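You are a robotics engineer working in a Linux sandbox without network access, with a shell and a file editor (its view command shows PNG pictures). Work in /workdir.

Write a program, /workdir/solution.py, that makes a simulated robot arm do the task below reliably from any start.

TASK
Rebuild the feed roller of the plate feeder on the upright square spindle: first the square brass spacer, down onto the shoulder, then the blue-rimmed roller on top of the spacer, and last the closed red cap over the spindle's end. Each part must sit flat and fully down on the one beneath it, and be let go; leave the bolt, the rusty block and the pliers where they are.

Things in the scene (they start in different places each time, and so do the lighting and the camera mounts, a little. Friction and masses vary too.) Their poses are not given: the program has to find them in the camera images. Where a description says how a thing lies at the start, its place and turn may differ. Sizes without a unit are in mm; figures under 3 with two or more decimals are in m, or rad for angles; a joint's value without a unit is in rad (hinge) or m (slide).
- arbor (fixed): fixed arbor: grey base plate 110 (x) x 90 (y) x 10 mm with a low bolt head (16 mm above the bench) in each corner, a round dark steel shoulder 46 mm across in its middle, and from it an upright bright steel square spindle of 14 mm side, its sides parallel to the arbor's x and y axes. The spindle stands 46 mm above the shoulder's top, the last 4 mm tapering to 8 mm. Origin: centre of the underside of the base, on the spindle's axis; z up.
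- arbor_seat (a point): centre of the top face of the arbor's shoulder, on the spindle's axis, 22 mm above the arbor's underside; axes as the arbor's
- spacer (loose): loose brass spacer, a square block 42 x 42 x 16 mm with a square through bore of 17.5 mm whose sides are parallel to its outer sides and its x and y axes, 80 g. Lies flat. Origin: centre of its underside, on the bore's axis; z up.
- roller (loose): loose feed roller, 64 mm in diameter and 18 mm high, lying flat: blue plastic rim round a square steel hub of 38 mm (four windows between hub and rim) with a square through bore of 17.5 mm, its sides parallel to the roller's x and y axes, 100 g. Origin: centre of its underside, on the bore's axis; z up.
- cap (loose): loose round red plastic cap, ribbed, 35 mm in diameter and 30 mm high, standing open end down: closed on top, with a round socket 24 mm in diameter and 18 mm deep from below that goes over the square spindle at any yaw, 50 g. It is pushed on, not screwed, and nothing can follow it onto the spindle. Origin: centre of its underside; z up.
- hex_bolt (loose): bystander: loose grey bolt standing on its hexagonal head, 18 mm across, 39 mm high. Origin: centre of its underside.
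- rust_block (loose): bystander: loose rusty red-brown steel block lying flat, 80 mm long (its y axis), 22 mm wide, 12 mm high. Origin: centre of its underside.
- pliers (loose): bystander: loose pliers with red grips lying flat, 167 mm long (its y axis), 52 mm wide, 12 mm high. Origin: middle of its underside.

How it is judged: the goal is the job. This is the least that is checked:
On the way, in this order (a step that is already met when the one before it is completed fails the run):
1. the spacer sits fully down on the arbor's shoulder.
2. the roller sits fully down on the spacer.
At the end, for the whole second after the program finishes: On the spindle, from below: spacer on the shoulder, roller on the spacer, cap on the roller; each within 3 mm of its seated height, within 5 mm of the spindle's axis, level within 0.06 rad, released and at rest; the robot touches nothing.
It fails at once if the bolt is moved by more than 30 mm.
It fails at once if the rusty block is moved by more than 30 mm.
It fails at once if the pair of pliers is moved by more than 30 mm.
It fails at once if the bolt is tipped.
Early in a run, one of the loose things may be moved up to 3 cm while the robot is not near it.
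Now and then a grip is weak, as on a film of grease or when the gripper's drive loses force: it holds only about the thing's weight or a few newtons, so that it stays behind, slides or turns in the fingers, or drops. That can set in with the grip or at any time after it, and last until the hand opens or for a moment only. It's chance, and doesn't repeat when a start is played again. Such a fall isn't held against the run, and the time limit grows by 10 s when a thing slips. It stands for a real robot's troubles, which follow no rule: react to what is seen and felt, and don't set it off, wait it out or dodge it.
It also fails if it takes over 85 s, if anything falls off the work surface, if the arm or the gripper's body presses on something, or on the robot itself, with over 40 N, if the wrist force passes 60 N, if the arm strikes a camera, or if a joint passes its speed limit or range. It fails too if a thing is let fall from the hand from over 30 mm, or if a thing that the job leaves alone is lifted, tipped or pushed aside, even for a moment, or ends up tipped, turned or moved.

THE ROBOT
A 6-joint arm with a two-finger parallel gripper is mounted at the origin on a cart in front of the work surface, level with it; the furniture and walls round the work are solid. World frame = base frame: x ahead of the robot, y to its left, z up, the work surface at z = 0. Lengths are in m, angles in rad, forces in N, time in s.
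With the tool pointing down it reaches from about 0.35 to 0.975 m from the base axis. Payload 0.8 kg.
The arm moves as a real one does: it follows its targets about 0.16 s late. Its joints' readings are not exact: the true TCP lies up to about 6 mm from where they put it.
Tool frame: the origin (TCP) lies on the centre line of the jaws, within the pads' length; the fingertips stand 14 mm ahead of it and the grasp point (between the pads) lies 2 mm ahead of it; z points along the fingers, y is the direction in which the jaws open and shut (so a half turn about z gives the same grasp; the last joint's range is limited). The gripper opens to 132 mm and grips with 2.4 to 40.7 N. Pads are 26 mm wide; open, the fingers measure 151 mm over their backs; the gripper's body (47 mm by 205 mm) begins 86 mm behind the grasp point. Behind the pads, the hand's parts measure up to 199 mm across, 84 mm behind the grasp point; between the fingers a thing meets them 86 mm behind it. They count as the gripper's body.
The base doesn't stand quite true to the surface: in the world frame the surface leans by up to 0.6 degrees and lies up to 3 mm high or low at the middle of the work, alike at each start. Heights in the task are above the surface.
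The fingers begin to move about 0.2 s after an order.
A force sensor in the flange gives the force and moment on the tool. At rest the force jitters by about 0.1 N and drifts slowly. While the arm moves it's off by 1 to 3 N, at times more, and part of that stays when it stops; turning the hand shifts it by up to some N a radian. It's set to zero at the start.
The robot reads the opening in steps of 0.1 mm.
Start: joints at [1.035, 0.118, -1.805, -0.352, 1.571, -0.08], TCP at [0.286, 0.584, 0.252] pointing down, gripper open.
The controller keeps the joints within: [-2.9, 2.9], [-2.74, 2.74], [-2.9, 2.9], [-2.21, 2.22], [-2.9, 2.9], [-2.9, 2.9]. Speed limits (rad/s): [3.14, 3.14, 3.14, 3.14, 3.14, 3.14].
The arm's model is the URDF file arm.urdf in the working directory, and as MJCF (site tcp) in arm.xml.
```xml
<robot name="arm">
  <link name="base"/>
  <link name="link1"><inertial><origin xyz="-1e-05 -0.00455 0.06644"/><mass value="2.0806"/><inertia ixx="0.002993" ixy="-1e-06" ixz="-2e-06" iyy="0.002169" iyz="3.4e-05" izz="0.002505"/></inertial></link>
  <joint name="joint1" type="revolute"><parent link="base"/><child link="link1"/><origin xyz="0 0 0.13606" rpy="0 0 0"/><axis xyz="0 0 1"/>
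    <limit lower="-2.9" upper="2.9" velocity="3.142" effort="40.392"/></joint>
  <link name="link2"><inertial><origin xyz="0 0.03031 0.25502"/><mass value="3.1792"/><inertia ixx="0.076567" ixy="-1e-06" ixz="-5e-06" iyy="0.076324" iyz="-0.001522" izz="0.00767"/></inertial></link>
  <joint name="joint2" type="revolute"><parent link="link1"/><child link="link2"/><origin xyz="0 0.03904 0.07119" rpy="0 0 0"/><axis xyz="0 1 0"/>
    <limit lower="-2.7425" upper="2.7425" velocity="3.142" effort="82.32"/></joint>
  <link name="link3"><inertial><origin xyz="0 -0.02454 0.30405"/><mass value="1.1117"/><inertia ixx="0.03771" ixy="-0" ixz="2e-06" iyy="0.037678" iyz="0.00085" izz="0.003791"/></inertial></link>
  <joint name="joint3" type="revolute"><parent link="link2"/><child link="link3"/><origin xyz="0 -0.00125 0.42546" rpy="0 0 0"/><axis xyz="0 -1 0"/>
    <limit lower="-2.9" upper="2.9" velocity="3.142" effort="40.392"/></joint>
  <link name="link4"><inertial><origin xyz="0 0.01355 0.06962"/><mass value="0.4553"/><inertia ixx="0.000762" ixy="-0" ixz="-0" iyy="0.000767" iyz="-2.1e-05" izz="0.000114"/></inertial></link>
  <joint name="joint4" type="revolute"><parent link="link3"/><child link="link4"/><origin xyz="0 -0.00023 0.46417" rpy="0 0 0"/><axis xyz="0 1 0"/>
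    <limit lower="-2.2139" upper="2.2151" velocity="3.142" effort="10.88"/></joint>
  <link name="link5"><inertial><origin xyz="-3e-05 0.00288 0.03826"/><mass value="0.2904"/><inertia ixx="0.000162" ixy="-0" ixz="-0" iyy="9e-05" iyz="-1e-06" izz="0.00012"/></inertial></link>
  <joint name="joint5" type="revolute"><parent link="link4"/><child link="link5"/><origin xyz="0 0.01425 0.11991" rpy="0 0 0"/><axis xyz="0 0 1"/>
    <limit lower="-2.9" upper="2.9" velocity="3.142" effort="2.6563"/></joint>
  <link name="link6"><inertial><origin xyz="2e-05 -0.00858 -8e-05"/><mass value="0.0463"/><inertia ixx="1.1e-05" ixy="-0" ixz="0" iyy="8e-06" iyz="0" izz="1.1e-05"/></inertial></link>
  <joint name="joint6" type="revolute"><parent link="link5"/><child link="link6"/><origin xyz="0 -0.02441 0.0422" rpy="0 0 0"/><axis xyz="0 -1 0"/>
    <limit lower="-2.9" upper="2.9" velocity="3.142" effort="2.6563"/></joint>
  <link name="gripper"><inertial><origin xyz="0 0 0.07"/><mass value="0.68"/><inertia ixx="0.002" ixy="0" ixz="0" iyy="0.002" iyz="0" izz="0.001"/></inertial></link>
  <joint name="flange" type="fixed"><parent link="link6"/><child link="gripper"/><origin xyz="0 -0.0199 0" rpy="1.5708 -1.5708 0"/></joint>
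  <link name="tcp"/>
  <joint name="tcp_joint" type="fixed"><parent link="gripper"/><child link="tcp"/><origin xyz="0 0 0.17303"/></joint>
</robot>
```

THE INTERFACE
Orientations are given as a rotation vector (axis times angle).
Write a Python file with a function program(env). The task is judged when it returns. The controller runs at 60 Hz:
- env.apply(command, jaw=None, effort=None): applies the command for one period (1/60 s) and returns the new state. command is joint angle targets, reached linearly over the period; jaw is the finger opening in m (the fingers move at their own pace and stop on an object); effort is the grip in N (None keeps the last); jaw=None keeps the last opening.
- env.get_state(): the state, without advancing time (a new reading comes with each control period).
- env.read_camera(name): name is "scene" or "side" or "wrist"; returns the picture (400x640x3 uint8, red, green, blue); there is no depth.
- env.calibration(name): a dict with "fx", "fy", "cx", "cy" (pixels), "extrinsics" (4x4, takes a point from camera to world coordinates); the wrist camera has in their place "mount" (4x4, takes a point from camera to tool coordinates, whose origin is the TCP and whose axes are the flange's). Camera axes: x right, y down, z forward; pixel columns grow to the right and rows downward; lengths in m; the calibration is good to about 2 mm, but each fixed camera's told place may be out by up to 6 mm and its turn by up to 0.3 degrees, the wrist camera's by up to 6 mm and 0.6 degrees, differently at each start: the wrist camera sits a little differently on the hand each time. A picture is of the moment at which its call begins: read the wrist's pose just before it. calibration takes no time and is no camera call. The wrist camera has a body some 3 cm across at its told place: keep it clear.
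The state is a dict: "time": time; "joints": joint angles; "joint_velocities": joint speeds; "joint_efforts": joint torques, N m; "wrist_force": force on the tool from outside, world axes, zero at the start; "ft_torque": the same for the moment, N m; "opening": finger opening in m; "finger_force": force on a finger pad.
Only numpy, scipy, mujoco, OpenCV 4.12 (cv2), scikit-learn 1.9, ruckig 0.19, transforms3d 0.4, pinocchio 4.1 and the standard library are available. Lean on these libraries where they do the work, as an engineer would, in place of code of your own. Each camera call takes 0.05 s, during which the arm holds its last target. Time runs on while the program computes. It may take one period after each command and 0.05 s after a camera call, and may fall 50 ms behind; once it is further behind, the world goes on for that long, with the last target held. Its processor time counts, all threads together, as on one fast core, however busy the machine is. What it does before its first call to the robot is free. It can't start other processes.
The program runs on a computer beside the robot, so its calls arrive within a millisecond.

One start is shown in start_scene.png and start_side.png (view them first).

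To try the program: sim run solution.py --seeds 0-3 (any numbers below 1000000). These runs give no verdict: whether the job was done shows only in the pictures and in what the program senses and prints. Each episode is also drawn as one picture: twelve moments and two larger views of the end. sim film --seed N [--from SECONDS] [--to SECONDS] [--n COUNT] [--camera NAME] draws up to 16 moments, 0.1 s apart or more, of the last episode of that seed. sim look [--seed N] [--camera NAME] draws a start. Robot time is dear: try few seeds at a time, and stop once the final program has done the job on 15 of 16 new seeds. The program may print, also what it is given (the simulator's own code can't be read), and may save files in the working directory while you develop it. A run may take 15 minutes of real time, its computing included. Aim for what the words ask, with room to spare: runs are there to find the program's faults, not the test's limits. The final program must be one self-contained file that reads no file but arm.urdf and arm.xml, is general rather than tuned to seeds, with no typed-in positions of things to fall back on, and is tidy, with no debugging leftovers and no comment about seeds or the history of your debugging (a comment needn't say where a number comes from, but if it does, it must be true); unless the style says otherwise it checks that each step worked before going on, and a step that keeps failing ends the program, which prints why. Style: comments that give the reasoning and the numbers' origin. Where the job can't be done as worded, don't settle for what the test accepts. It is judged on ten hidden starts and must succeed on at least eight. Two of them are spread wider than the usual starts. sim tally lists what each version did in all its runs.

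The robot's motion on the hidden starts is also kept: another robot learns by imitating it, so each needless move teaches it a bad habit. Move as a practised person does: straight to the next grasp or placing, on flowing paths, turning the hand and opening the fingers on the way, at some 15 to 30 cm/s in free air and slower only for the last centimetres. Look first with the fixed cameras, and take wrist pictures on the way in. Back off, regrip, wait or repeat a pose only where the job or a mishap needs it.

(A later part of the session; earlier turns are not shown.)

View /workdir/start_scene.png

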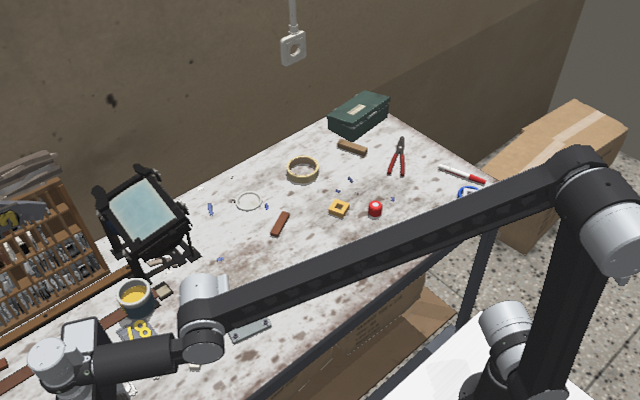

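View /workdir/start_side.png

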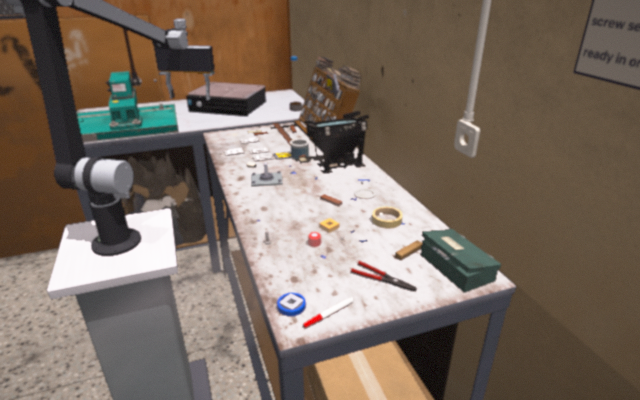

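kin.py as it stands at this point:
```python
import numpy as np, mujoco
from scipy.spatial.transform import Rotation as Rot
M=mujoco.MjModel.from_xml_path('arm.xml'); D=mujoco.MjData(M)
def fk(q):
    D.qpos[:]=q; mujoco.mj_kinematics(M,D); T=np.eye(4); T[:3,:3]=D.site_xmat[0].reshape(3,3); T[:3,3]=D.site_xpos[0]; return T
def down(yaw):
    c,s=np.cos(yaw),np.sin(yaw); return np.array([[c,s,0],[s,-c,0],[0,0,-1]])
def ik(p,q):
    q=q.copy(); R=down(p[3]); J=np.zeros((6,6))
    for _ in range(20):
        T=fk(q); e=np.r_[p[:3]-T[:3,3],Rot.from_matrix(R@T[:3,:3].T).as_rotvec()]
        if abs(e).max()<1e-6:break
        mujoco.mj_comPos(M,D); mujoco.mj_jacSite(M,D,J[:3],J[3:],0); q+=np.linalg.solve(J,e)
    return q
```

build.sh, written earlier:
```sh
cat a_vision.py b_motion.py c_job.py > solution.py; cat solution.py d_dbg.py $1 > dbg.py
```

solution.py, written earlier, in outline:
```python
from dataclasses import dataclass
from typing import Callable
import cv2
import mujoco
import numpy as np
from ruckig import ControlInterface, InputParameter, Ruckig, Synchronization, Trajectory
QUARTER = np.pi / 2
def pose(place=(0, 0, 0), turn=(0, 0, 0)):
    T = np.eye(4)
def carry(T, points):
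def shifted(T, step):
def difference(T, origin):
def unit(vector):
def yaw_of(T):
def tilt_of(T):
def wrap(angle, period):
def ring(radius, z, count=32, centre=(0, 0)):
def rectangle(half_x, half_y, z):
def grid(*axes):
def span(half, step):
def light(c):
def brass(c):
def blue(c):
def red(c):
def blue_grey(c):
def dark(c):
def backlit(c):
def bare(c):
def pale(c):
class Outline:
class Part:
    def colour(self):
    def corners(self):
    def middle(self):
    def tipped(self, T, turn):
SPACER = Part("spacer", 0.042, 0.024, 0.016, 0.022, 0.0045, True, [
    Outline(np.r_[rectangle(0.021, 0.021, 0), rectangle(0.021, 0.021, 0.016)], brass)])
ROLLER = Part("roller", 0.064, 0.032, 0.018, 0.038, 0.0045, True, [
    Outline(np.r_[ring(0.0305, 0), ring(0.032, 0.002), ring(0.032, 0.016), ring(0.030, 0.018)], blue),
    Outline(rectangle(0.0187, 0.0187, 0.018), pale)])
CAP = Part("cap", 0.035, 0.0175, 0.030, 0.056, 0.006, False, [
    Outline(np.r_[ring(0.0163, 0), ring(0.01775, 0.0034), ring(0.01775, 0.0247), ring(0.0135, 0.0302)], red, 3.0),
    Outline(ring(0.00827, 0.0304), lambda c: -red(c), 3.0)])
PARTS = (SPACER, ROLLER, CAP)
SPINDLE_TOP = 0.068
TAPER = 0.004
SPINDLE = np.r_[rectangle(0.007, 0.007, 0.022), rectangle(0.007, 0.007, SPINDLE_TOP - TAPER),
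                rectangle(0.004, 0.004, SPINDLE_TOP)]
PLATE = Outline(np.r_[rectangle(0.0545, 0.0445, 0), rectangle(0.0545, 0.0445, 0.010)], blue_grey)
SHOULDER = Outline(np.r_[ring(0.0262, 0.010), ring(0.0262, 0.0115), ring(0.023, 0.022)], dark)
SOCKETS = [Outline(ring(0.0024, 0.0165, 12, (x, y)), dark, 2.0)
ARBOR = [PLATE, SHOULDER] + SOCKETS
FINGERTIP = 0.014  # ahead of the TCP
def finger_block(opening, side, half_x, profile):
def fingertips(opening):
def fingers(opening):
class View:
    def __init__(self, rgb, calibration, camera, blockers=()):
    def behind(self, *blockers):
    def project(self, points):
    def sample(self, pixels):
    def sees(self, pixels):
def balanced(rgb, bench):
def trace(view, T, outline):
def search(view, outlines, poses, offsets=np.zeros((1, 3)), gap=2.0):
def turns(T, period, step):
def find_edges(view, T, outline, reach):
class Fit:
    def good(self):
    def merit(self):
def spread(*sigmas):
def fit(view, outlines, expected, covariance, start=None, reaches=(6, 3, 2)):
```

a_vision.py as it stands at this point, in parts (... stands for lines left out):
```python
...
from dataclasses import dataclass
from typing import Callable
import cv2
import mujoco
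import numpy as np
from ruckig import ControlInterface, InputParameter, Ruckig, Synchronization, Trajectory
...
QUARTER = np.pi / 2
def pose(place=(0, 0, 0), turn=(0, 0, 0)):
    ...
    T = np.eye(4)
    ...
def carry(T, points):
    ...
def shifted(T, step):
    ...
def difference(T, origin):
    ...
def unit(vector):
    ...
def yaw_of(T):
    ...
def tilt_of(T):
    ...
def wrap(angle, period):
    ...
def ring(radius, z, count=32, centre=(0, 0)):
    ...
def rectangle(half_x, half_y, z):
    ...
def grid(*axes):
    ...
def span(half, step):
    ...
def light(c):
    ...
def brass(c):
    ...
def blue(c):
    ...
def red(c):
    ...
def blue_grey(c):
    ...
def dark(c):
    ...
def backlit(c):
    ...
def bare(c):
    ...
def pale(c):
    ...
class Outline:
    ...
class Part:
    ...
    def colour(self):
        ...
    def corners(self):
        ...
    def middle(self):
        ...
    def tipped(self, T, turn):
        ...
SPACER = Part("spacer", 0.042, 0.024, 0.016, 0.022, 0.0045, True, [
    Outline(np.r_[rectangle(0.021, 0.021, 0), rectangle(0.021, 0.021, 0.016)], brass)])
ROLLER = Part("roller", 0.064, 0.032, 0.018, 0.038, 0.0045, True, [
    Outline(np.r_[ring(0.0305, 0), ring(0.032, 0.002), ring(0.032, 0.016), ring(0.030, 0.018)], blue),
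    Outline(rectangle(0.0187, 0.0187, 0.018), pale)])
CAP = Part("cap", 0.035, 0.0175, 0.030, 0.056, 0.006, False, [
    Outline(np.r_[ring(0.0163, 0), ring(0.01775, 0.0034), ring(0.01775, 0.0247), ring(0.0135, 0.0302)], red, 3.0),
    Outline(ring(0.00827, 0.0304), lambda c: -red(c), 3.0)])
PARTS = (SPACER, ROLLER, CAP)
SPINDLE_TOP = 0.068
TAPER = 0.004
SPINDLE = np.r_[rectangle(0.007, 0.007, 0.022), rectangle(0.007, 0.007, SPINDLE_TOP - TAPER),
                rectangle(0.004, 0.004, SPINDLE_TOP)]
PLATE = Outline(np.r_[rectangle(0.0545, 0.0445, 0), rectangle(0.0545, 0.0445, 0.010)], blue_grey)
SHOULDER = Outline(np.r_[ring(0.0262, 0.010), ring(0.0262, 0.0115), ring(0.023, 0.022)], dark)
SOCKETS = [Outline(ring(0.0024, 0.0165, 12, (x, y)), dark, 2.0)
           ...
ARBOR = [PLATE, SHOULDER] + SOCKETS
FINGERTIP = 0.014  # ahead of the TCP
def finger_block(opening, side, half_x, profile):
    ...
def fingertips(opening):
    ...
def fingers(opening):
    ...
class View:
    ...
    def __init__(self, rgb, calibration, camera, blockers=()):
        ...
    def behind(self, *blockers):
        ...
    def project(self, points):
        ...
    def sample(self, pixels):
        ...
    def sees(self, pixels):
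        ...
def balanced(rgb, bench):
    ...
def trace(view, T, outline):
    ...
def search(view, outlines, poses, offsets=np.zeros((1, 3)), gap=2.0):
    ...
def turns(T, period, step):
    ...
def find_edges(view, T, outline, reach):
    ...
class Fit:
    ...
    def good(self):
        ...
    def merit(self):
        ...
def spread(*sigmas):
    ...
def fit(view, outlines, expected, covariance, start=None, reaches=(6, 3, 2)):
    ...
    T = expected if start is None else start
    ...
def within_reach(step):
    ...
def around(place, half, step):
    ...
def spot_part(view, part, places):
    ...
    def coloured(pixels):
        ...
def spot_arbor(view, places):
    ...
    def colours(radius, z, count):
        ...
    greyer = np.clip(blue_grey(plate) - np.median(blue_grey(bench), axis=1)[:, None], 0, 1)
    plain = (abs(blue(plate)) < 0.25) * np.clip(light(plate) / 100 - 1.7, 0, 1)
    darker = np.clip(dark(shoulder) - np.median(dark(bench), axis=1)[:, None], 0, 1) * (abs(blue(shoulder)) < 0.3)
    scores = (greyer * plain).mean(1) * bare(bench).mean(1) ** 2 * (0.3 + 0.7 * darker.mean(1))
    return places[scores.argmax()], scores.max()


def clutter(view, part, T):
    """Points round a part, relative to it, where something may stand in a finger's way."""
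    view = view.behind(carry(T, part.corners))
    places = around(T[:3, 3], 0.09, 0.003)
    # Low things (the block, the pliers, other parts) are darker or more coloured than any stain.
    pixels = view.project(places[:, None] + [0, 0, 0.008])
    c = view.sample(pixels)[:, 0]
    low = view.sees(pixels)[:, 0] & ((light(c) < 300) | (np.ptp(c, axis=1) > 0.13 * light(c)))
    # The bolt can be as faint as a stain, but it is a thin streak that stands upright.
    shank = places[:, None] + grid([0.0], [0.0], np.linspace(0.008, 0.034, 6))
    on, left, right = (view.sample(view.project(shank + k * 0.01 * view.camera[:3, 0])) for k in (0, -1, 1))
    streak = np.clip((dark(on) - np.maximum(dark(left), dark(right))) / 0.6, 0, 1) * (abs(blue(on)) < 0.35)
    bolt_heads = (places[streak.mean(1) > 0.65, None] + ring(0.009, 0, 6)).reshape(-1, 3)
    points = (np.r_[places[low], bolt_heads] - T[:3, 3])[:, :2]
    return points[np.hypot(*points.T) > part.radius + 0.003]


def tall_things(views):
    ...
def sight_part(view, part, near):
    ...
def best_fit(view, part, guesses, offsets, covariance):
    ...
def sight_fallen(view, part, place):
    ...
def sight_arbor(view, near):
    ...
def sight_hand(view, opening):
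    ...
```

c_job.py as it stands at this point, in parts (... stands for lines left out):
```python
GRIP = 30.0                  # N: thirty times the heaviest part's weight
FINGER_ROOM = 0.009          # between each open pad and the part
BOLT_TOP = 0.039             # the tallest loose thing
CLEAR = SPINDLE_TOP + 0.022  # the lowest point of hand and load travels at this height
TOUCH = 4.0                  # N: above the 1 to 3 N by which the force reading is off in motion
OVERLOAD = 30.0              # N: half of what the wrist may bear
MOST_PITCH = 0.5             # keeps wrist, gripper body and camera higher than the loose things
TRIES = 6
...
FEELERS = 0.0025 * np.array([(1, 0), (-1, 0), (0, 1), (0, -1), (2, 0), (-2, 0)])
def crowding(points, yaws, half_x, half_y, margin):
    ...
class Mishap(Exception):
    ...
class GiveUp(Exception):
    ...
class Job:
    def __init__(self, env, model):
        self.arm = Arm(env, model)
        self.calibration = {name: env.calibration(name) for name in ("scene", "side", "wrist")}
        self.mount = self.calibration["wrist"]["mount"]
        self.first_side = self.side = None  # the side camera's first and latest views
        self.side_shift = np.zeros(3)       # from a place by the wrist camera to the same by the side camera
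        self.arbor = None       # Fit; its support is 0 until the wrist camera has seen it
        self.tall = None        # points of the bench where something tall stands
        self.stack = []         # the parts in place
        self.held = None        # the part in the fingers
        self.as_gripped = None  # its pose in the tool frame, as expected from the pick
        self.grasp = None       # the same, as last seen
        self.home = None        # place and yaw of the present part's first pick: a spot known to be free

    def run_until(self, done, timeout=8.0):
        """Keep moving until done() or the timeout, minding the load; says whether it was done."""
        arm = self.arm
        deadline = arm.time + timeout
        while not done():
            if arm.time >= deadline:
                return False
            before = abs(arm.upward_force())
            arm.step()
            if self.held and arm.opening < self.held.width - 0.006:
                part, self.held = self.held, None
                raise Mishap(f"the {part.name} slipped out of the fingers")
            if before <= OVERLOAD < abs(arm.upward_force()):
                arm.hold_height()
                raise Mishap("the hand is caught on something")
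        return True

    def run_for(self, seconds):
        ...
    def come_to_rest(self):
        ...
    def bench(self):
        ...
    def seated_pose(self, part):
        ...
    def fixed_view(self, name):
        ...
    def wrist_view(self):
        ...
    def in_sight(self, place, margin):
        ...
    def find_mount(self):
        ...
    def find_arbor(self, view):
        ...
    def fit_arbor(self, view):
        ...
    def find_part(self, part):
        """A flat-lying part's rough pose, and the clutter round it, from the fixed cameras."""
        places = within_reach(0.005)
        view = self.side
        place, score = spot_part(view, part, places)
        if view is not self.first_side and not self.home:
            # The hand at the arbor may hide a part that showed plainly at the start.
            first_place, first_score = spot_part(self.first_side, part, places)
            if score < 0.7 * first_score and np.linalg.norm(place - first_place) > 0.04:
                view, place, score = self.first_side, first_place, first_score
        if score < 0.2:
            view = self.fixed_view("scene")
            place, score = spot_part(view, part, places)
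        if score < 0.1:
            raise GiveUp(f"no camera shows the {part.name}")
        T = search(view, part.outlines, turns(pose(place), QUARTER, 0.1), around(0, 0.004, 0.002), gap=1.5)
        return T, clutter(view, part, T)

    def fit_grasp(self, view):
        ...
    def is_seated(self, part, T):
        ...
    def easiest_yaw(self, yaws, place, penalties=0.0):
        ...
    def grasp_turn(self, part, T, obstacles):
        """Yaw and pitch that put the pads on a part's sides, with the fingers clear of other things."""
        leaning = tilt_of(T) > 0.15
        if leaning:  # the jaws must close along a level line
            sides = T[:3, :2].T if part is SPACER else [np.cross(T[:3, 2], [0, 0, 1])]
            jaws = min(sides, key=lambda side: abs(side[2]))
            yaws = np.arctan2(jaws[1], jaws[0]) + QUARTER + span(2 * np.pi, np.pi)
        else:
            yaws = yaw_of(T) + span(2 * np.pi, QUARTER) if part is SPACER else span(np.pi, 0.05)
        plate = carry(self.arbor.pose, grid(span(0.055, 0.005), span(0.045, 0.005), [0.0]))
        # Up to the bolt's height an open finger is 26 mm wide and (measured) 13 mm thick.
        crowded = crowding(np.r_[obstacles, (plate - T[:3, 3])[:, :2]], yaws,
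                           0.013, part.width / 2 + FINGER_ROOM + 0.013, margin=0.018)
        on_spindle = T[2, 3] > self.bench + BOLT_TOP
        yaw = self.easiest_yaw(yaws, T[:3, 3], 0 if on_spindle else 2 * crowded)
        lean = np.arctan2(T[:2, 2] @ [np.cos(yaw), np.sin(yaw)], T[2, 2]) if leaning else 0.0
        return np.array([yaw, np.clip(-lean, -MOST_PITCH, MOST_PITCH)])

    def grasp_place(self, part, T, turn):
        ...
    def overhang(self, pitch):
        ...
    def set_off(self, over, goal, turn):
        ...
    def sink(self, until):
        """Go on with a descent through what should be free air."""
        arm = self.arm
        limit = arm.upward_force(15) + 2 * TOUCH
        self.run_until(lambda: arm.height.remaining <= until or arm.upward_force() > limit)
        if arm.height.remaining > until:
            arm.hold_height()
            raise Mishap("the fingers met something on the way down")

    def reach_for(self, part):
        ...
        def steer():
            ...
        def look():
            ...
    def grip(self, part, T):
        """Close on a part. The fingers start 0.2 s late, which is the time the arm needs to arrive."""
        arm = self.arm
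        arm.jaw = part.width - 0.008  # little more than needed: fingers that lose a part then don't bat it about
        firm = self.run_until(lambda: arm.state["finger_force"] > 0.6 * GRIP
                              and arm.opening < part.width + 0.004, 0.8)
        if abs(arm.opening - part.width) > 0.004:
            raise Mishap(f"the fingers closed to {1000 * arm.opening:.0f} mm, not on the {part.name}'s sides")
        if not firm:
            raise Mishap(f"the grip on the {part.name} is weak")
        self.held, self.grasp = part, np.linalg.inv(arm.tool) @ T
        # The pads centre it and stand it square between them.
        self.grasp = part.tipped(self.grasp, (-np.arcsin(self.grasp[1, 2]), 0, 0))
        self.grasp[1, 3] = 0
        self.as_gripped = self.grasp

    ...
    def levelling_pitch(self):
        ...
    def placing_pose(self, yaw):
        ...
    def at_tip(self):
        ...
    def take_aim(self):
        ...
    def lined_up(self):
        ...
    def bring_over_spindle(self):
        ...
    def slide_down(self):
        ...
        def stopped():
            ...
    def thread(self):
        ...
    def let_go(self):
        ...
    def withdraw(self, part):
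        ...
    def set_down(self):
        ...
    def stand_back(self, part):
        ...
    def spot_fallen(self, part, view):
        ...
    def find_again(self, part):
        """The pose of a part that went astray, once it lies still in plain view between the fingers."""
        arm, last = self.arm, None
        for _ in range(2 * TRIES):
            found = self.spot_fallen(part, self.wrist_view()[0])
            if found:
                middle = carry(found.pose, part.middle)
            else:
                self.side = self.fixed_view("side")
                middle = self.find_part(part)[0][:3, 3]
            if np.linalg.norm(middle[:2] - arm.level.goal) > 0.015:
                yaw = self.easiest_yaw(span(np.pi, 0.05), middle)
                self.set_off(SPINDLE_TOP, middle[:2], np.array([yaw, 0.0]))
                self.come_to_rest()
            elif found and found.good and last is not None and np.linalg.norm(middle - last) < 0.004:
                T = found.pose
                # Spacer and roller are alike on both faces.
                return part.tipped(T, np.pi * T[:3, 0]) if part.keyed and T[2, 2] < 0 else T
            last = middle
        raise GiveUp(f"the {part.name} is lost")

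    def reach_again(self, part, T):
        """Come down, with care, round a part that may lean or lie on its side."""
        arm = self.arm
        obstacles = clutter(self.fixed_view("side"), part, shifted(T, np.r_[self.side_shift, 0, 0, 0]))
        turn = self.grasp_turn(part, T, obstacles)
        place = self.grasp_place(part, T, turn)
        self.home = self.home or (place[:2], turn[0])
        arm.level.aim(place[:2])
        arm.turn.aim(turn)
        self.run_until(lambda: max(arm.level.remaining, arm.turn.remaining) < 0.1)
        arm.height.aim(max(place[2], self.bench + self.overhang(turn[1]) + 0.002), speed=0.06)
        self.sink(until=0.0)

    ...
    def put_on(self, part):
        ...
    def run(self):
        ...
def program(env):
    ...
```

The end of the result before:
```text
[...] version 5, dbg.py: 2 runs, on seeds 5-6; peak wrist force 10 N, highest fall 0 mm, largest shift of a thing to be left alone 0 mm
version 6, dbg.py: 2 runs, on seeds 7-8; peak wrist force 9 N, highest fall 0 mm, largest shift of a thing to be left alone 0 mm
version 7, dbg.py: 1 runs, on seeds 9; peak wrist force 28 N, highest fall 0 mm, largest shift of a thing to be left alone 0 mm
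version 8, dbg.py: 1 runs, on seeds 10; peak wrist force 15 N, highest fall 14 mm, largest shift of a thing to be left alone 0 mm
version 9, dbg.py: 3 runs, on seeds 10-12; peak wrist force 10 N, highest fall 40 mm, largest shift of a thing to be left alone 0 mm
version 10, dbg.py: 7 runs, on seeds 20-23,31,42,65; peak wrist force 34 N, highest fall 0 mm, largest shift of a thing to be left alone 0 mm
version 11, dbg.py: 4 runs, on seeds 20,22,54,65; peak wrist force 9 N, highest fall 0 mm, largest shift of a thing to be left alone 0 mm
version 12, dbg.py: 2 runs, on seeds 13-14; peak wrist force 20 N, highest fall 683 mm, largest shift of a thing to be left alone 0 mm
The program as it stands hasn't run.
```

```bash
cd /workdir && export OMP_NUM_THREADS=1; python show.py 9121 fp 5.5 9 | awk '$0!~/ag 0.[0-4]/' | head -40; cp m1.png m4.png; cat > t16.py <<'E'
import pickle,sys
from solution import *
from kin import fk
r=pickle.load(open('data/r6639.pkl','rb'))
ims=[]
for i,(n,st,im) in enumerate(r['pics']):
    if 7<st['time']<11.3: print(i,n,round(st['time'],2))
    if n=='side' and 7<st['time']<11.3: ims.append(cv2.resize(im[140:240,210:370],None,fx=4,fy=4,interpolation=cv2.INTER_CUBIC))
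w=[im for n,st,im in r['pics'] if n=='wrist' and 6.5<st['time']<8]
cv2.imwrite('m1.png',np.vstack([np.hstack(ims[:2]),np.hstack([w[0],w[-1]])])[...,::-1])
E
python t16.py
```

View /workdir/m1.png

View /workdir/m4.png

```text
 7.92 best_fit    pic13 [597.4 441.9   3.1] axis [630.3 577.6] yaw -19.4 sd [ 0.6  0.1  1.5 26.5 23.1] ag 0.52 n 33
 7.92 best_fit    pic13 [590.8 445.7  15.7] axis [995.4  44.1] yaw 2.0 sd [ 0.5  0.2  1.9 12.6 15.3] ag 0.54 n 30
 7.92 best_fit    pic13 [605.1 443.1   1.3] axis [ -19.3 -994.1] yaw -1.5 sd [ 0.7  0.3  2.6 10.8 20.2] ag 0.65 n 33
 7.92 best_fit    pic14 [596.6 442.    1.1] axis [645.6 556.6] yaw -19.4 sd [ 0.5  0.1  1.3 24.2 22.6] ag 0.56 n 35
 7.92 best_fit    pic14 [603.8 442.9   0.3] axis [ -14.1 -994.5] yaw -0.7 sd [ 0.8  0.3  2.9 10.1 24.9] ag 0.61 n 31
11 wrist 7.95
12 side 8.09
13 wrist 10.99
14 wrist 11.15
Traceback (most recent call last):
  File "/workdir/t16.py", line 10, in <module>
    cv2.imwrite('m1.png',np.vstack([np.hstack(ims[:2]),np.hstack([w[0],w[-1]])])[...,::-1])
                         ~~~~~~~~~^^^^^^^^^^^^^^^^^^^^^^^^^^^^^^^^^^^^^^^^^^^^^^
ValueError: all the input array dimensions except for the concatenation axis must match exactly, but along dimension 1, the array at index 0 has size 640 and the array at index 1 has size 1280
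```

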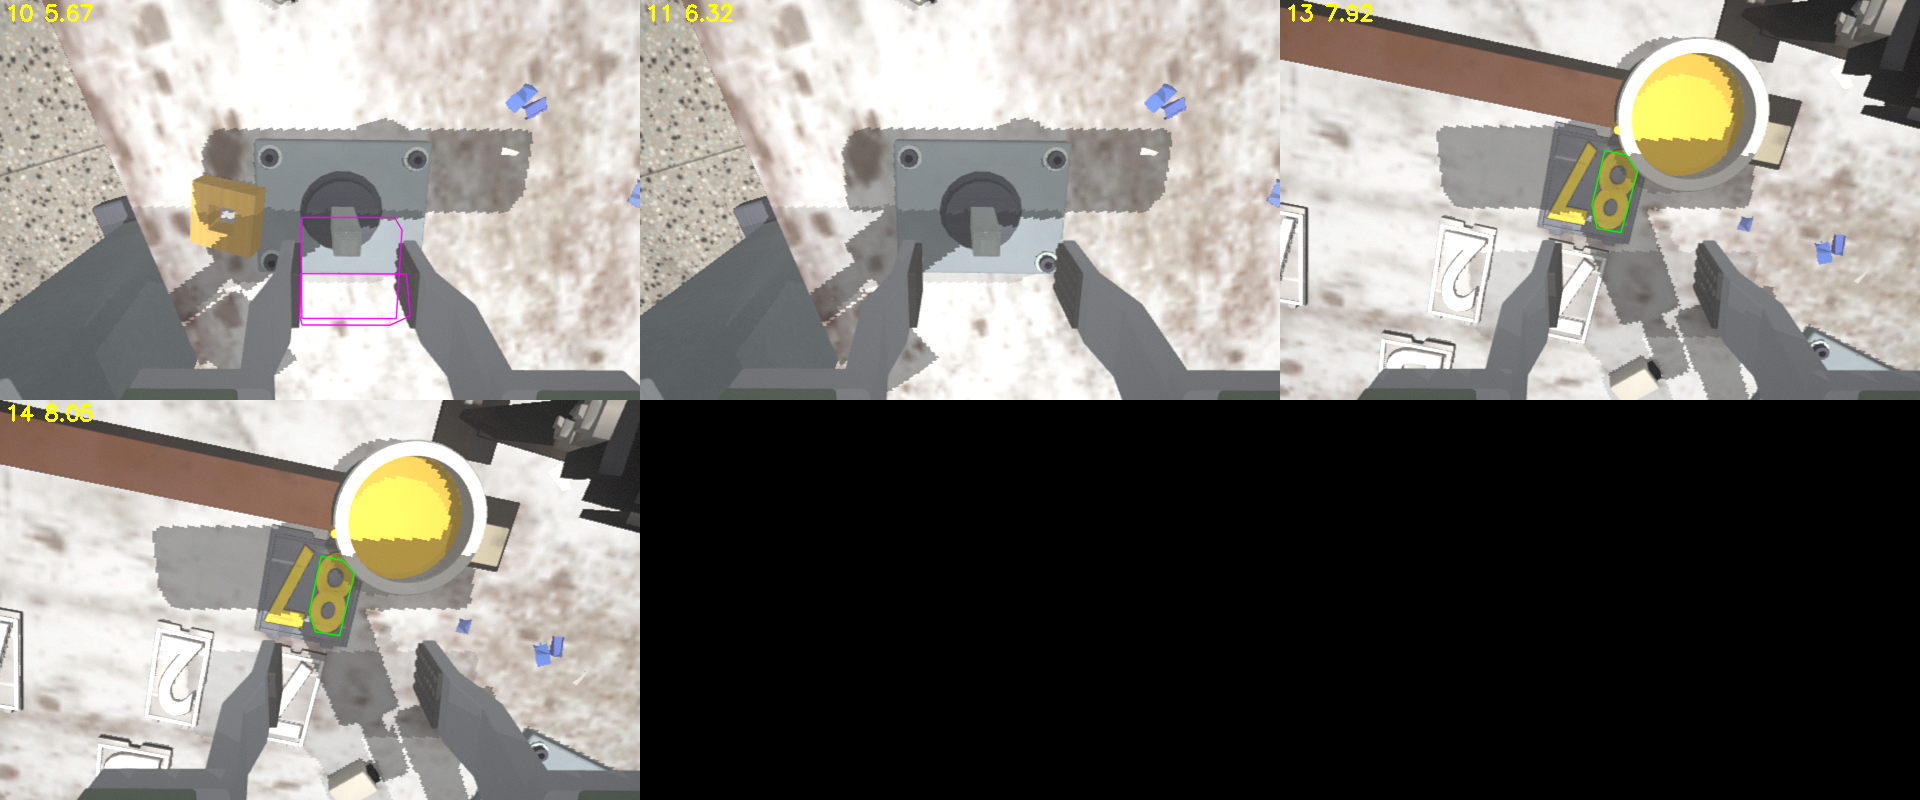

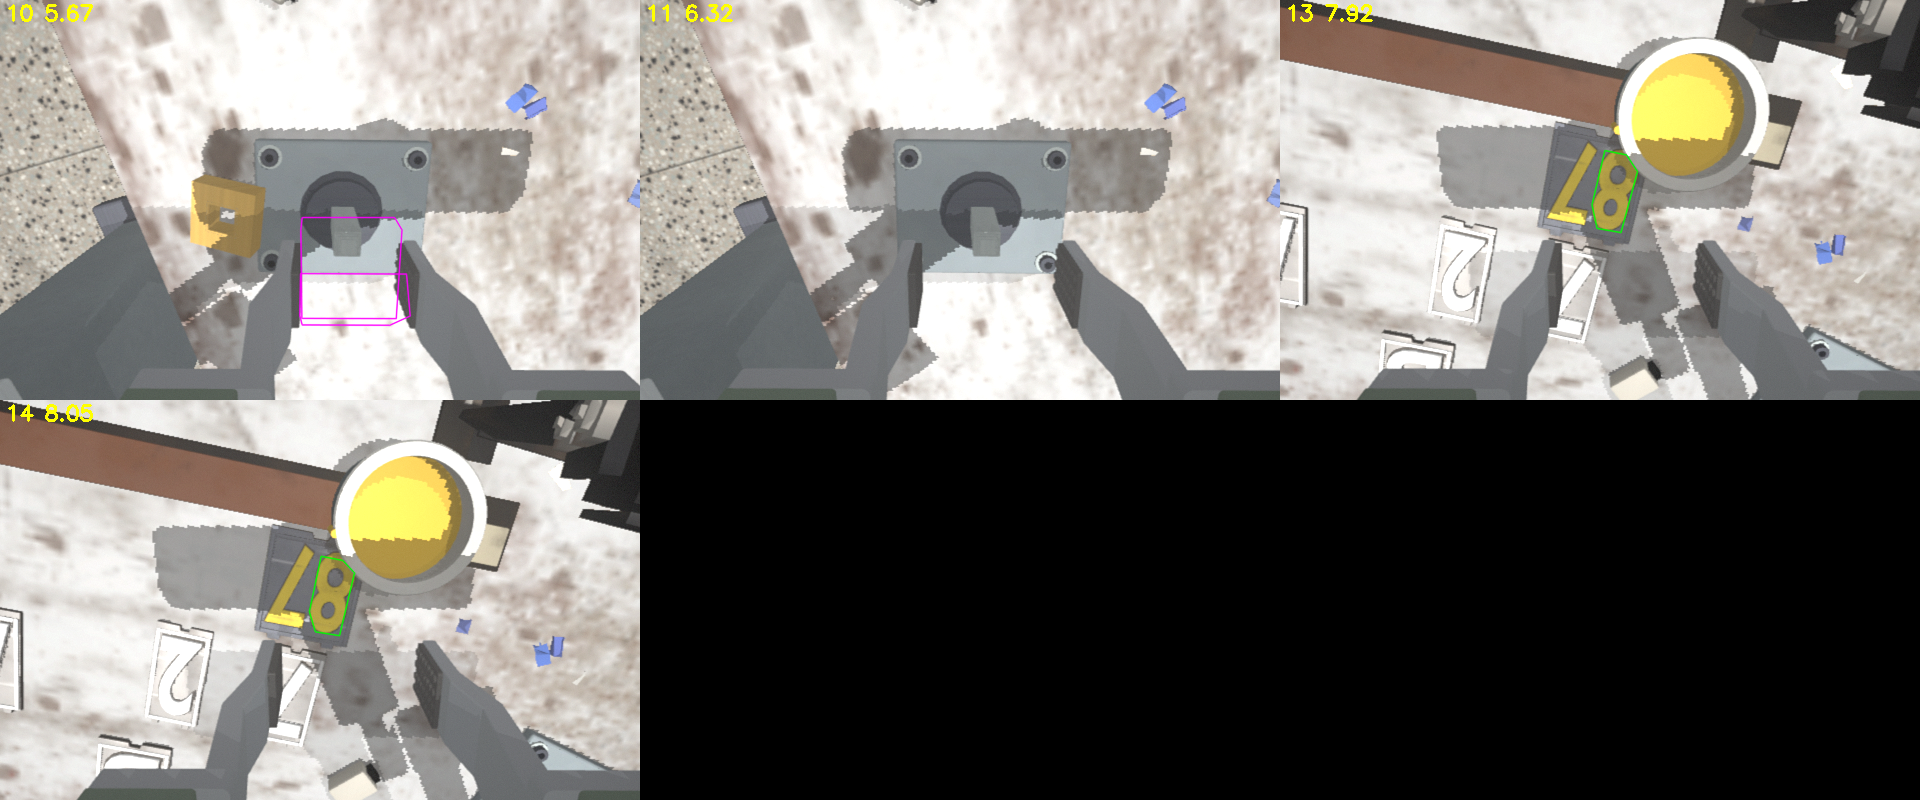

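```bash
cd /workdir && export OMP_NUM_THREADS=1; cat > t16.py <<'E'
import pickle,sys
from solution import *
from kin import fk
r=pickle.load(open('data/r6639.pkl','rb'))
ims=[]
for i,(n,st,im) in enumerate(r['pics']):
    if n=='side' and 7<st['time']<12: ims.append(cv2.resize(im[140:240,210:370],None,fx=4,fy=4,interpolation=cv2.INTER_CUBIC))
w=[im for n,st,im in r['pics'] if n=='wrist' and 6.5<st['time']<8]
cv2.imwrite('m1.png',np.vstack([np.hstack([ims[0],ims[-1]]),np.hstack([w[0],w[-1]])])[...,::-1])
E
python t16.py; python show.py 6639 l 9.2 10.2
cat > t17.py <<'E'
# best agreement of each fallen-part sighting in all recordings
import pickle,glob,os,numpy as np
from solution import *
for f in sorted(glob.glob('data/r*.pkl'),key=os.path.getmtime):
    r=pickle.load(open(f,'rb'))
    for n,a,b,_ in r.get('ev',[]):
        if n=='find_again':
            F=[x for x in r['fits'] if x['who']=='best_fit' and a<=x['t']<=b and x['n']]
            if not F: continue
            p=F[-1]['pic'];x=max((x for x in F if x['pic']==p),key=lambda x:x['n']*(3-2/x['ag']))
            print(f,'%.1f'%b,len(x['corners'][0]),'tilt %.2f ag %.2f n %d'%(tilt_of(x['pose']),x['ag'],x['n']))
E
python t17.py
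```

View /workdir/m1.png

```text
9.21 [528.1  37.8  61.5] [529.   37.7  71.2] [-0.5  0.1 -0.3] [-4.6  2.4  0. ] 60.1 0.0
9.26 [528.1  37.8  58.5] [528.7  37.7  68. ] [-0.8  0.1 -0.7] [-4.   1.7 -0.4] 60.1 0.0
9.31 [528.1  37.8  55.5] [528.6  37.7  64.9] [-1.2  0.5 -0.1] [-4.1  2.4  1.3] 60.1 0.0
9.36 [528.1  37.8  52.5] [528.6  37.7  61.9] [-0.5 -0.1 -1. ] [-4.2  3.1 -0. ] 60.1 0.0
9.41 [528.1  37.8  49.5] [528.5  37.7  58.8] [-0.4  0.2 -0.6] [-4.5  2.6 -0.1] 60.1 0.0
9.46 [528.1  37.8  46.5] [528.4  37.7  55.7] [ 0.1  0.2 -0.4] [-3.2  2.8 -0.7] 60.1 0.0
9.51 [528.1  37.8  43.5] [528.3  37.7  52.7] [-0.3  0.4 -0. ] [-4.7  2.5 -0.3] 60.1 0.0
9.56 [528.1  37.8  40.5] [528.3  37.7  49.7] [-0.6  0.5 -0.6] [-4.   2.   0.1] 60.1 0.0
9.61 [528.1  37.8  37.5] [528.3  37.6  46.7] [-0.9  0.4 -0.4] [-3.5  2.8  0.2] 60.1 0.0
9.66 [528.1  37.8  34.5] [529.3  37.4  44.7] [0.6 0.1 1.8] [ -5.1  -5.8 -13.4] 59.9 0.0
9.71 [528.1  37.8  31.5] [531.9  36.3  44.2] [-1.9  1.4  7.1] [-18.3  32.2  -8.5] 59.9 3.7
9.76 [528.1  37.8  44.1] [534.5  35.2  44. ] [-4.3  1.  12. ] [-24.3  55.7  -8.2] 59.9 6.2
9.81 [528.1  37.8  44.1] [536.   34.6  43.8] [-1.8  1.3 11.2] [-37.4  22.4 -10.1] 59.9 6.3
9.86 [528.1  37.8  44.1] [535.3  34.5  43.9] [1.2 0.5 7.5] [-28.9 -33.9   5.2] 59.9 4.2
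9.91 [528.1  37.8  44.1] [533.8  34.5  44. ] [0.8 0.3 5. ] [-28.4 -45.2  10.6] 60.1 3.1
9.96 [528.1  37.8  44.1] [532.6  34.6  44.1] [ 0.8 -0.2  4.1] [-27.5 -32.7   3.3] 60.1 2.5
10.01 [528.1  37.8  44.1] [531.9  34.6  44.1] [0.9 0.3 3.8] [-24.4 -34.5   6.2] 60.1 2.5
10.06 [528.1  37.8  44.1] [531.4  34.7  44.2] [1.5 0.2 4.1] [-27.8 -34.7   4.7] 60.1 2.5
10.11 [528.1  37.8  44.1] [530.9  34.8  44.3] [ 1.7 -0.3  4.5] [-29.7 -33.5   4.8] 60.1 2.5
10.16 [528.1  37.8  44.1] [530.7  34.9  44.4] [ 1.4 -0.1  4.1] [-28.3 -32.9   4.6] 60.1 2.4
data/r7990.pkl 8.5 8 tilt 0.01 ag 1.00 n 73
data/r7990.pkl 19.4 128 tilt 0.02 ag 0.82 n 113
data/r7990.pkl 33.0 128 tilt 0.01 ag 1.00 n 119
data/r4068.pkl 7.9 8 tilt 0.00 ag 1.00 n 64
data/r4068.pkl 22.1 128 tilt 0.03 ag 0.84 n 111
data/r4068.pkl 34.8 128 tilt 0.01 ag 1.00 n 115
data/r0885.pkl 10.2 8 tilt 0.03 ag 1.00 n 64
data/r0885.pkl 27.2 128 tilt 0.02 ag 0.99 n 132
data/r0885.pkl 35.9 128 tilt 3.12 ag 1.00 n 62
data/r0885.pkl 46.9 128 tilt 1.49 ag 1.00 n 65
data/r0885.pkl 55.5 128 tilt 0.01 ag 1.00 n 104
data/r8227.pkl 22.5 128 tilt 0.01 ag 1.00 n 92
data/r6639.pkl 8.0 8 tilt 0.00 ag 0.97 n 64
data/r6639.pkl 11.0 8 tilt 0.01 ag 1.00 n 78
data/r6639.pkl 13.4 8 tilt 0.00 ag 0.97 n 76
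data/r6639.pkl 15.8 8 tilt 0.01 ag 0.97 n 76
data/r9121.pkl 7.9 8 tilt 1.67 ag 0.61 n 31
```

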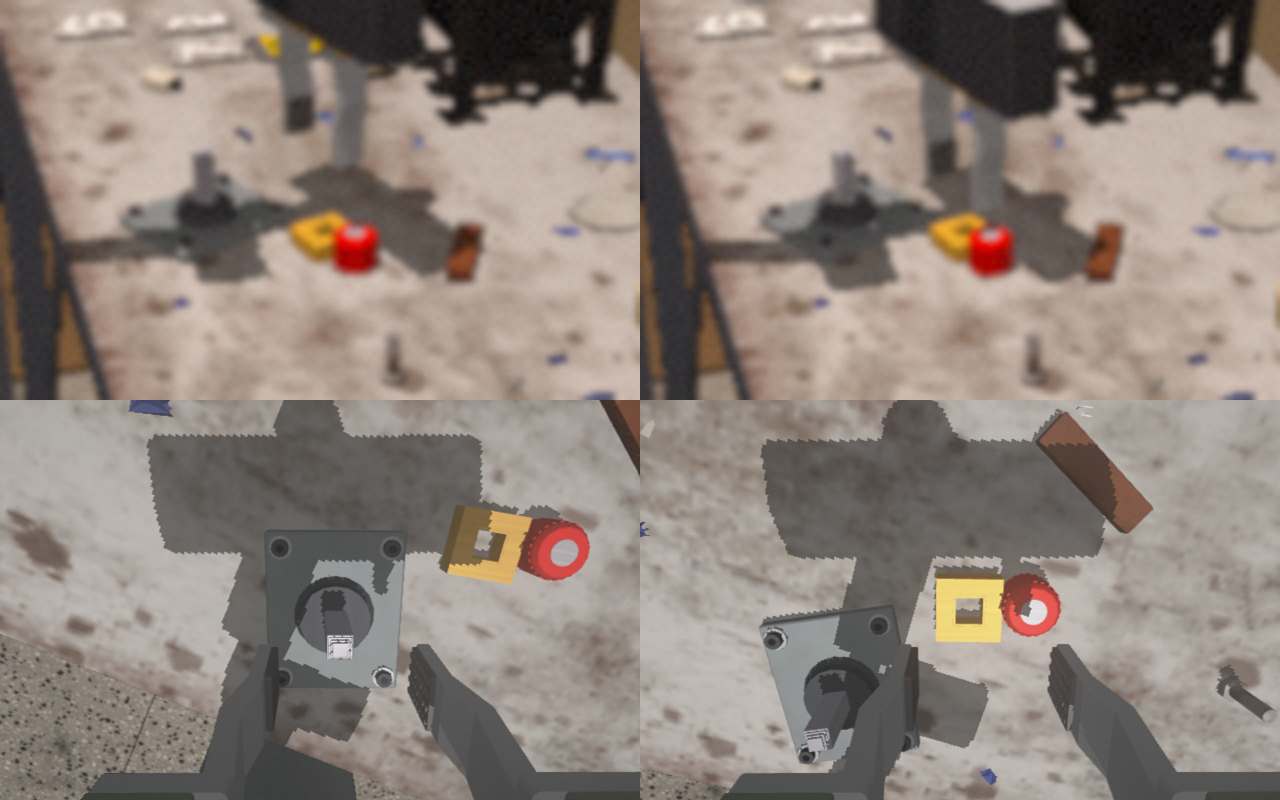

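```bash
cd /workdir && export OMP_NUM_THREADS=1 && python - <<'E'
def sub(f,a,b):
    s=open(f).read(); assert s.count(a)==1,(f,a,s.count(a)); open(f,'w').write(s.replace(a,b))
sub('a_vision.py','''def clutter(view, part, T):
    """Points round a part, relative to it, where something may stand in a finger's way."""
''','''def clutter(view, part, T, unshaded):
    """Points round a part, relative to it, where something may stand in a finger's way.

    `unshaded` is a view by the same camera with the hand elsewhere; it tells shadows from dark things.
    """
''')
sub('a_vision.py','''    low = view.sees(pixels)[:, 0] & ((light(c) < 300) | (np.ptp(c, axis=1) > 0.13 * light(c)))
''','''    lightest = np.maximum(light(c), light(unshaded.sample(pixels)[:, 0]))
    low = view.sees(pixels)[:, 0] & ((lightest < 300) | (np.ptp(c, axis=1) > 0.13 * light(c)))
''')
sub('a_vision.py','''* (abs(blue(on)) < 0.35)
''','''* (abs(blue(on)) < 0.35)
    streak *= view.sees(view.project(shank)) | ~unshaded.behind(carry(T, part.corners)).sees(view.project(shank))
''') if 0 else None
sub('c_job.py','return T, clutter(view, part, T)','return T, clutter(view, part, T, unshaded=view)')
sub('c_job.py','''        obstacles = clutter(self.fixed_view("side"), part, shifted(T, np.r_[self.side_shift, 0, 0, 0]))
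''','''        by_side = shifted(T, np.r_[self.side_shift, 0, 0, 0])
        obstacles = clutter(self.fixed_view("side"), part, by_side, unshaded=self.first_side)
''')
sub('c_job.py','''a spot known to be free
''','''a spot known to be free
        self.blocked = []       # yaws at which the fingers have met something since the last grip
''')
sub('c_job.py','''        yaw = self.easiest_yaw(yaws, T[:3, 3], 0 if on_spindle else 2 * crowded)
''','''        tried = sum(abs(wrap(yaws - yaw, np.pi)) < 0.7 for yaw in self.blocked)  # what was felt outweighs what is seen
        yaw = self.easiest_yaw(yaws, T[:3, 3], 1000 * tried + (0 if on_spindle else 2 * crowded))
''')
sub('c_job.py','''            arm.hold_height()
            raise Mishap("the fingers met''','''            arm.hold_height()
            self.blocked.append(arm.turn.goal[0])
            raise Mishap("the fingers met''')
sub('c_job.py','''        self.held, self.grasp = part, np.linalg.inv(arm.tool) @ T
''','''        self.held, self.grasp, self.blocked = part, np.linalg.inv(arm.tool) @ T, []
''')
sub('c_job.py','''        view = self.side
        place, score = spot_part(view, part, places)
        if view is not self.first_side and not self.home:
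            # The hand at the arbor may hide a part that showed plainly at the start.
            first_place, first_score = spot_part(self.first_side, part, places)
            if score < 0.7 * first_score and np.linalg.norm(place - first_place) > 0.04:
                view, place, score = self.first_side, first_place, first_score
''','''        view, first = self.side, self.first_side
        if self.home:
            # It has gone astray. What had its colour at the start, away from where it lay, is something else.
            colours = first.sample(first.project(places[:, None] + ring(0.7 * part.radius, part.height / 2, 8)))
            at_home = np.linalg.norm(places[:, :2] - self.home[0], axis=1) < 0.1
            places = places[(part.colour(colours).max(1) < 0.5) | at_home]
        place, score = spot_part(view, part, places)
        if view is not first and not self.home:
            # The hand at the arbor may hide a part that showed plainly at the start.
            first_place, first_score = spot_part(first, part, places)
            if score < 0.7 * first_score and np.linalg.norm(place - first_place) > 0.04:
                view, place, score = first, first_place, first_score
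''')
sub('c_job.py','''            elif found and found.good and last is not None and np.linalg.norm(middle - last) < 0.004:
''','''            # With the pose left so free a look-alike can agree by 0.65; the parts do by over 0.8 (measured).
            elif found and found.agreement > 0.7 and last is not None and np.linalg.norm(middle - last) < 0.004:
''')
E
sh build.sh x_drop.py; cat > t18.py <<'E'
import pickle
from solution import *
def views(r):
    c=r['cal_side'];out=[]
    for n,st,rgb in r['pics']:
        if n=='side':
            raw=View(rgb,c,c['extrinsics']);out.append((st['time'],View(balanced(rgb,raw.sample(raw.project(within_reach(.03)[None]))),c,raw.camera)))
    return out
r=pickle.load(open('data/r6639.pkl','rb'));V=views(r);ims=[]
for t,v in V[2:]:
    p,s=spot_part(v,SPACER,within_reach(.005))
    F=[x for x in r['fits'] if x['who']=='best_fit' and x['t']<t and x['ag']>.95 and tilt_of(x['pose'])<.05][-1]
    T=F['pose'];o=clutter(v,SPACER,T,V[0][1]);y=yaw_of(T)+np.array([0,QUARTER])
    print(round(t,1),p,T[:3,3].round(3),y.round(2),crowding(o,y,.013,.021+.009+.013,.018).round(0))
r=pickle.load(open('data/r9121.pkl','rb'));V=views(r);first=V[0][1];part=SPACER
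places=within_reach(.005);home=spot_part(first,part,places)[0]
c=first.sample(first.project(places[:,None]+ring(.7*part.radius,part.height/2,8)))
k=(part.colour(c).max(1)<.5)|(np.linalg.norm(places-home,axis=1)<.1)
print(len(places),k.sum(),spot_part(V[2][1],part,places),spot_part(V[2][1],part,places[k]))
E
python t18.py
```

```text
8.1 [0.515 0.035 0.   ] [0.528 0.038 0.002] [0.26 1.83] [1. 0.]
11.3 [0.52 0.03 0.  ] [0.528 0.038 0.002] [0.26 1.83] [1. 0.]
13.7 [0.52 0.03 0.  ] [0.528 0.038 0.001] [0.26 1.83] [1. 0.]
16.2 [0.52  0.025 0.   ] [0.527 0.04  0.002] [0.2  1.78] [2. 0.]
25281 23207 (array([0.595, 0.435, 0.   ]), np.float32(0.4495435)) (array([0.66 , 0.015, 0.   ]), np.float32(0.10267718))
```

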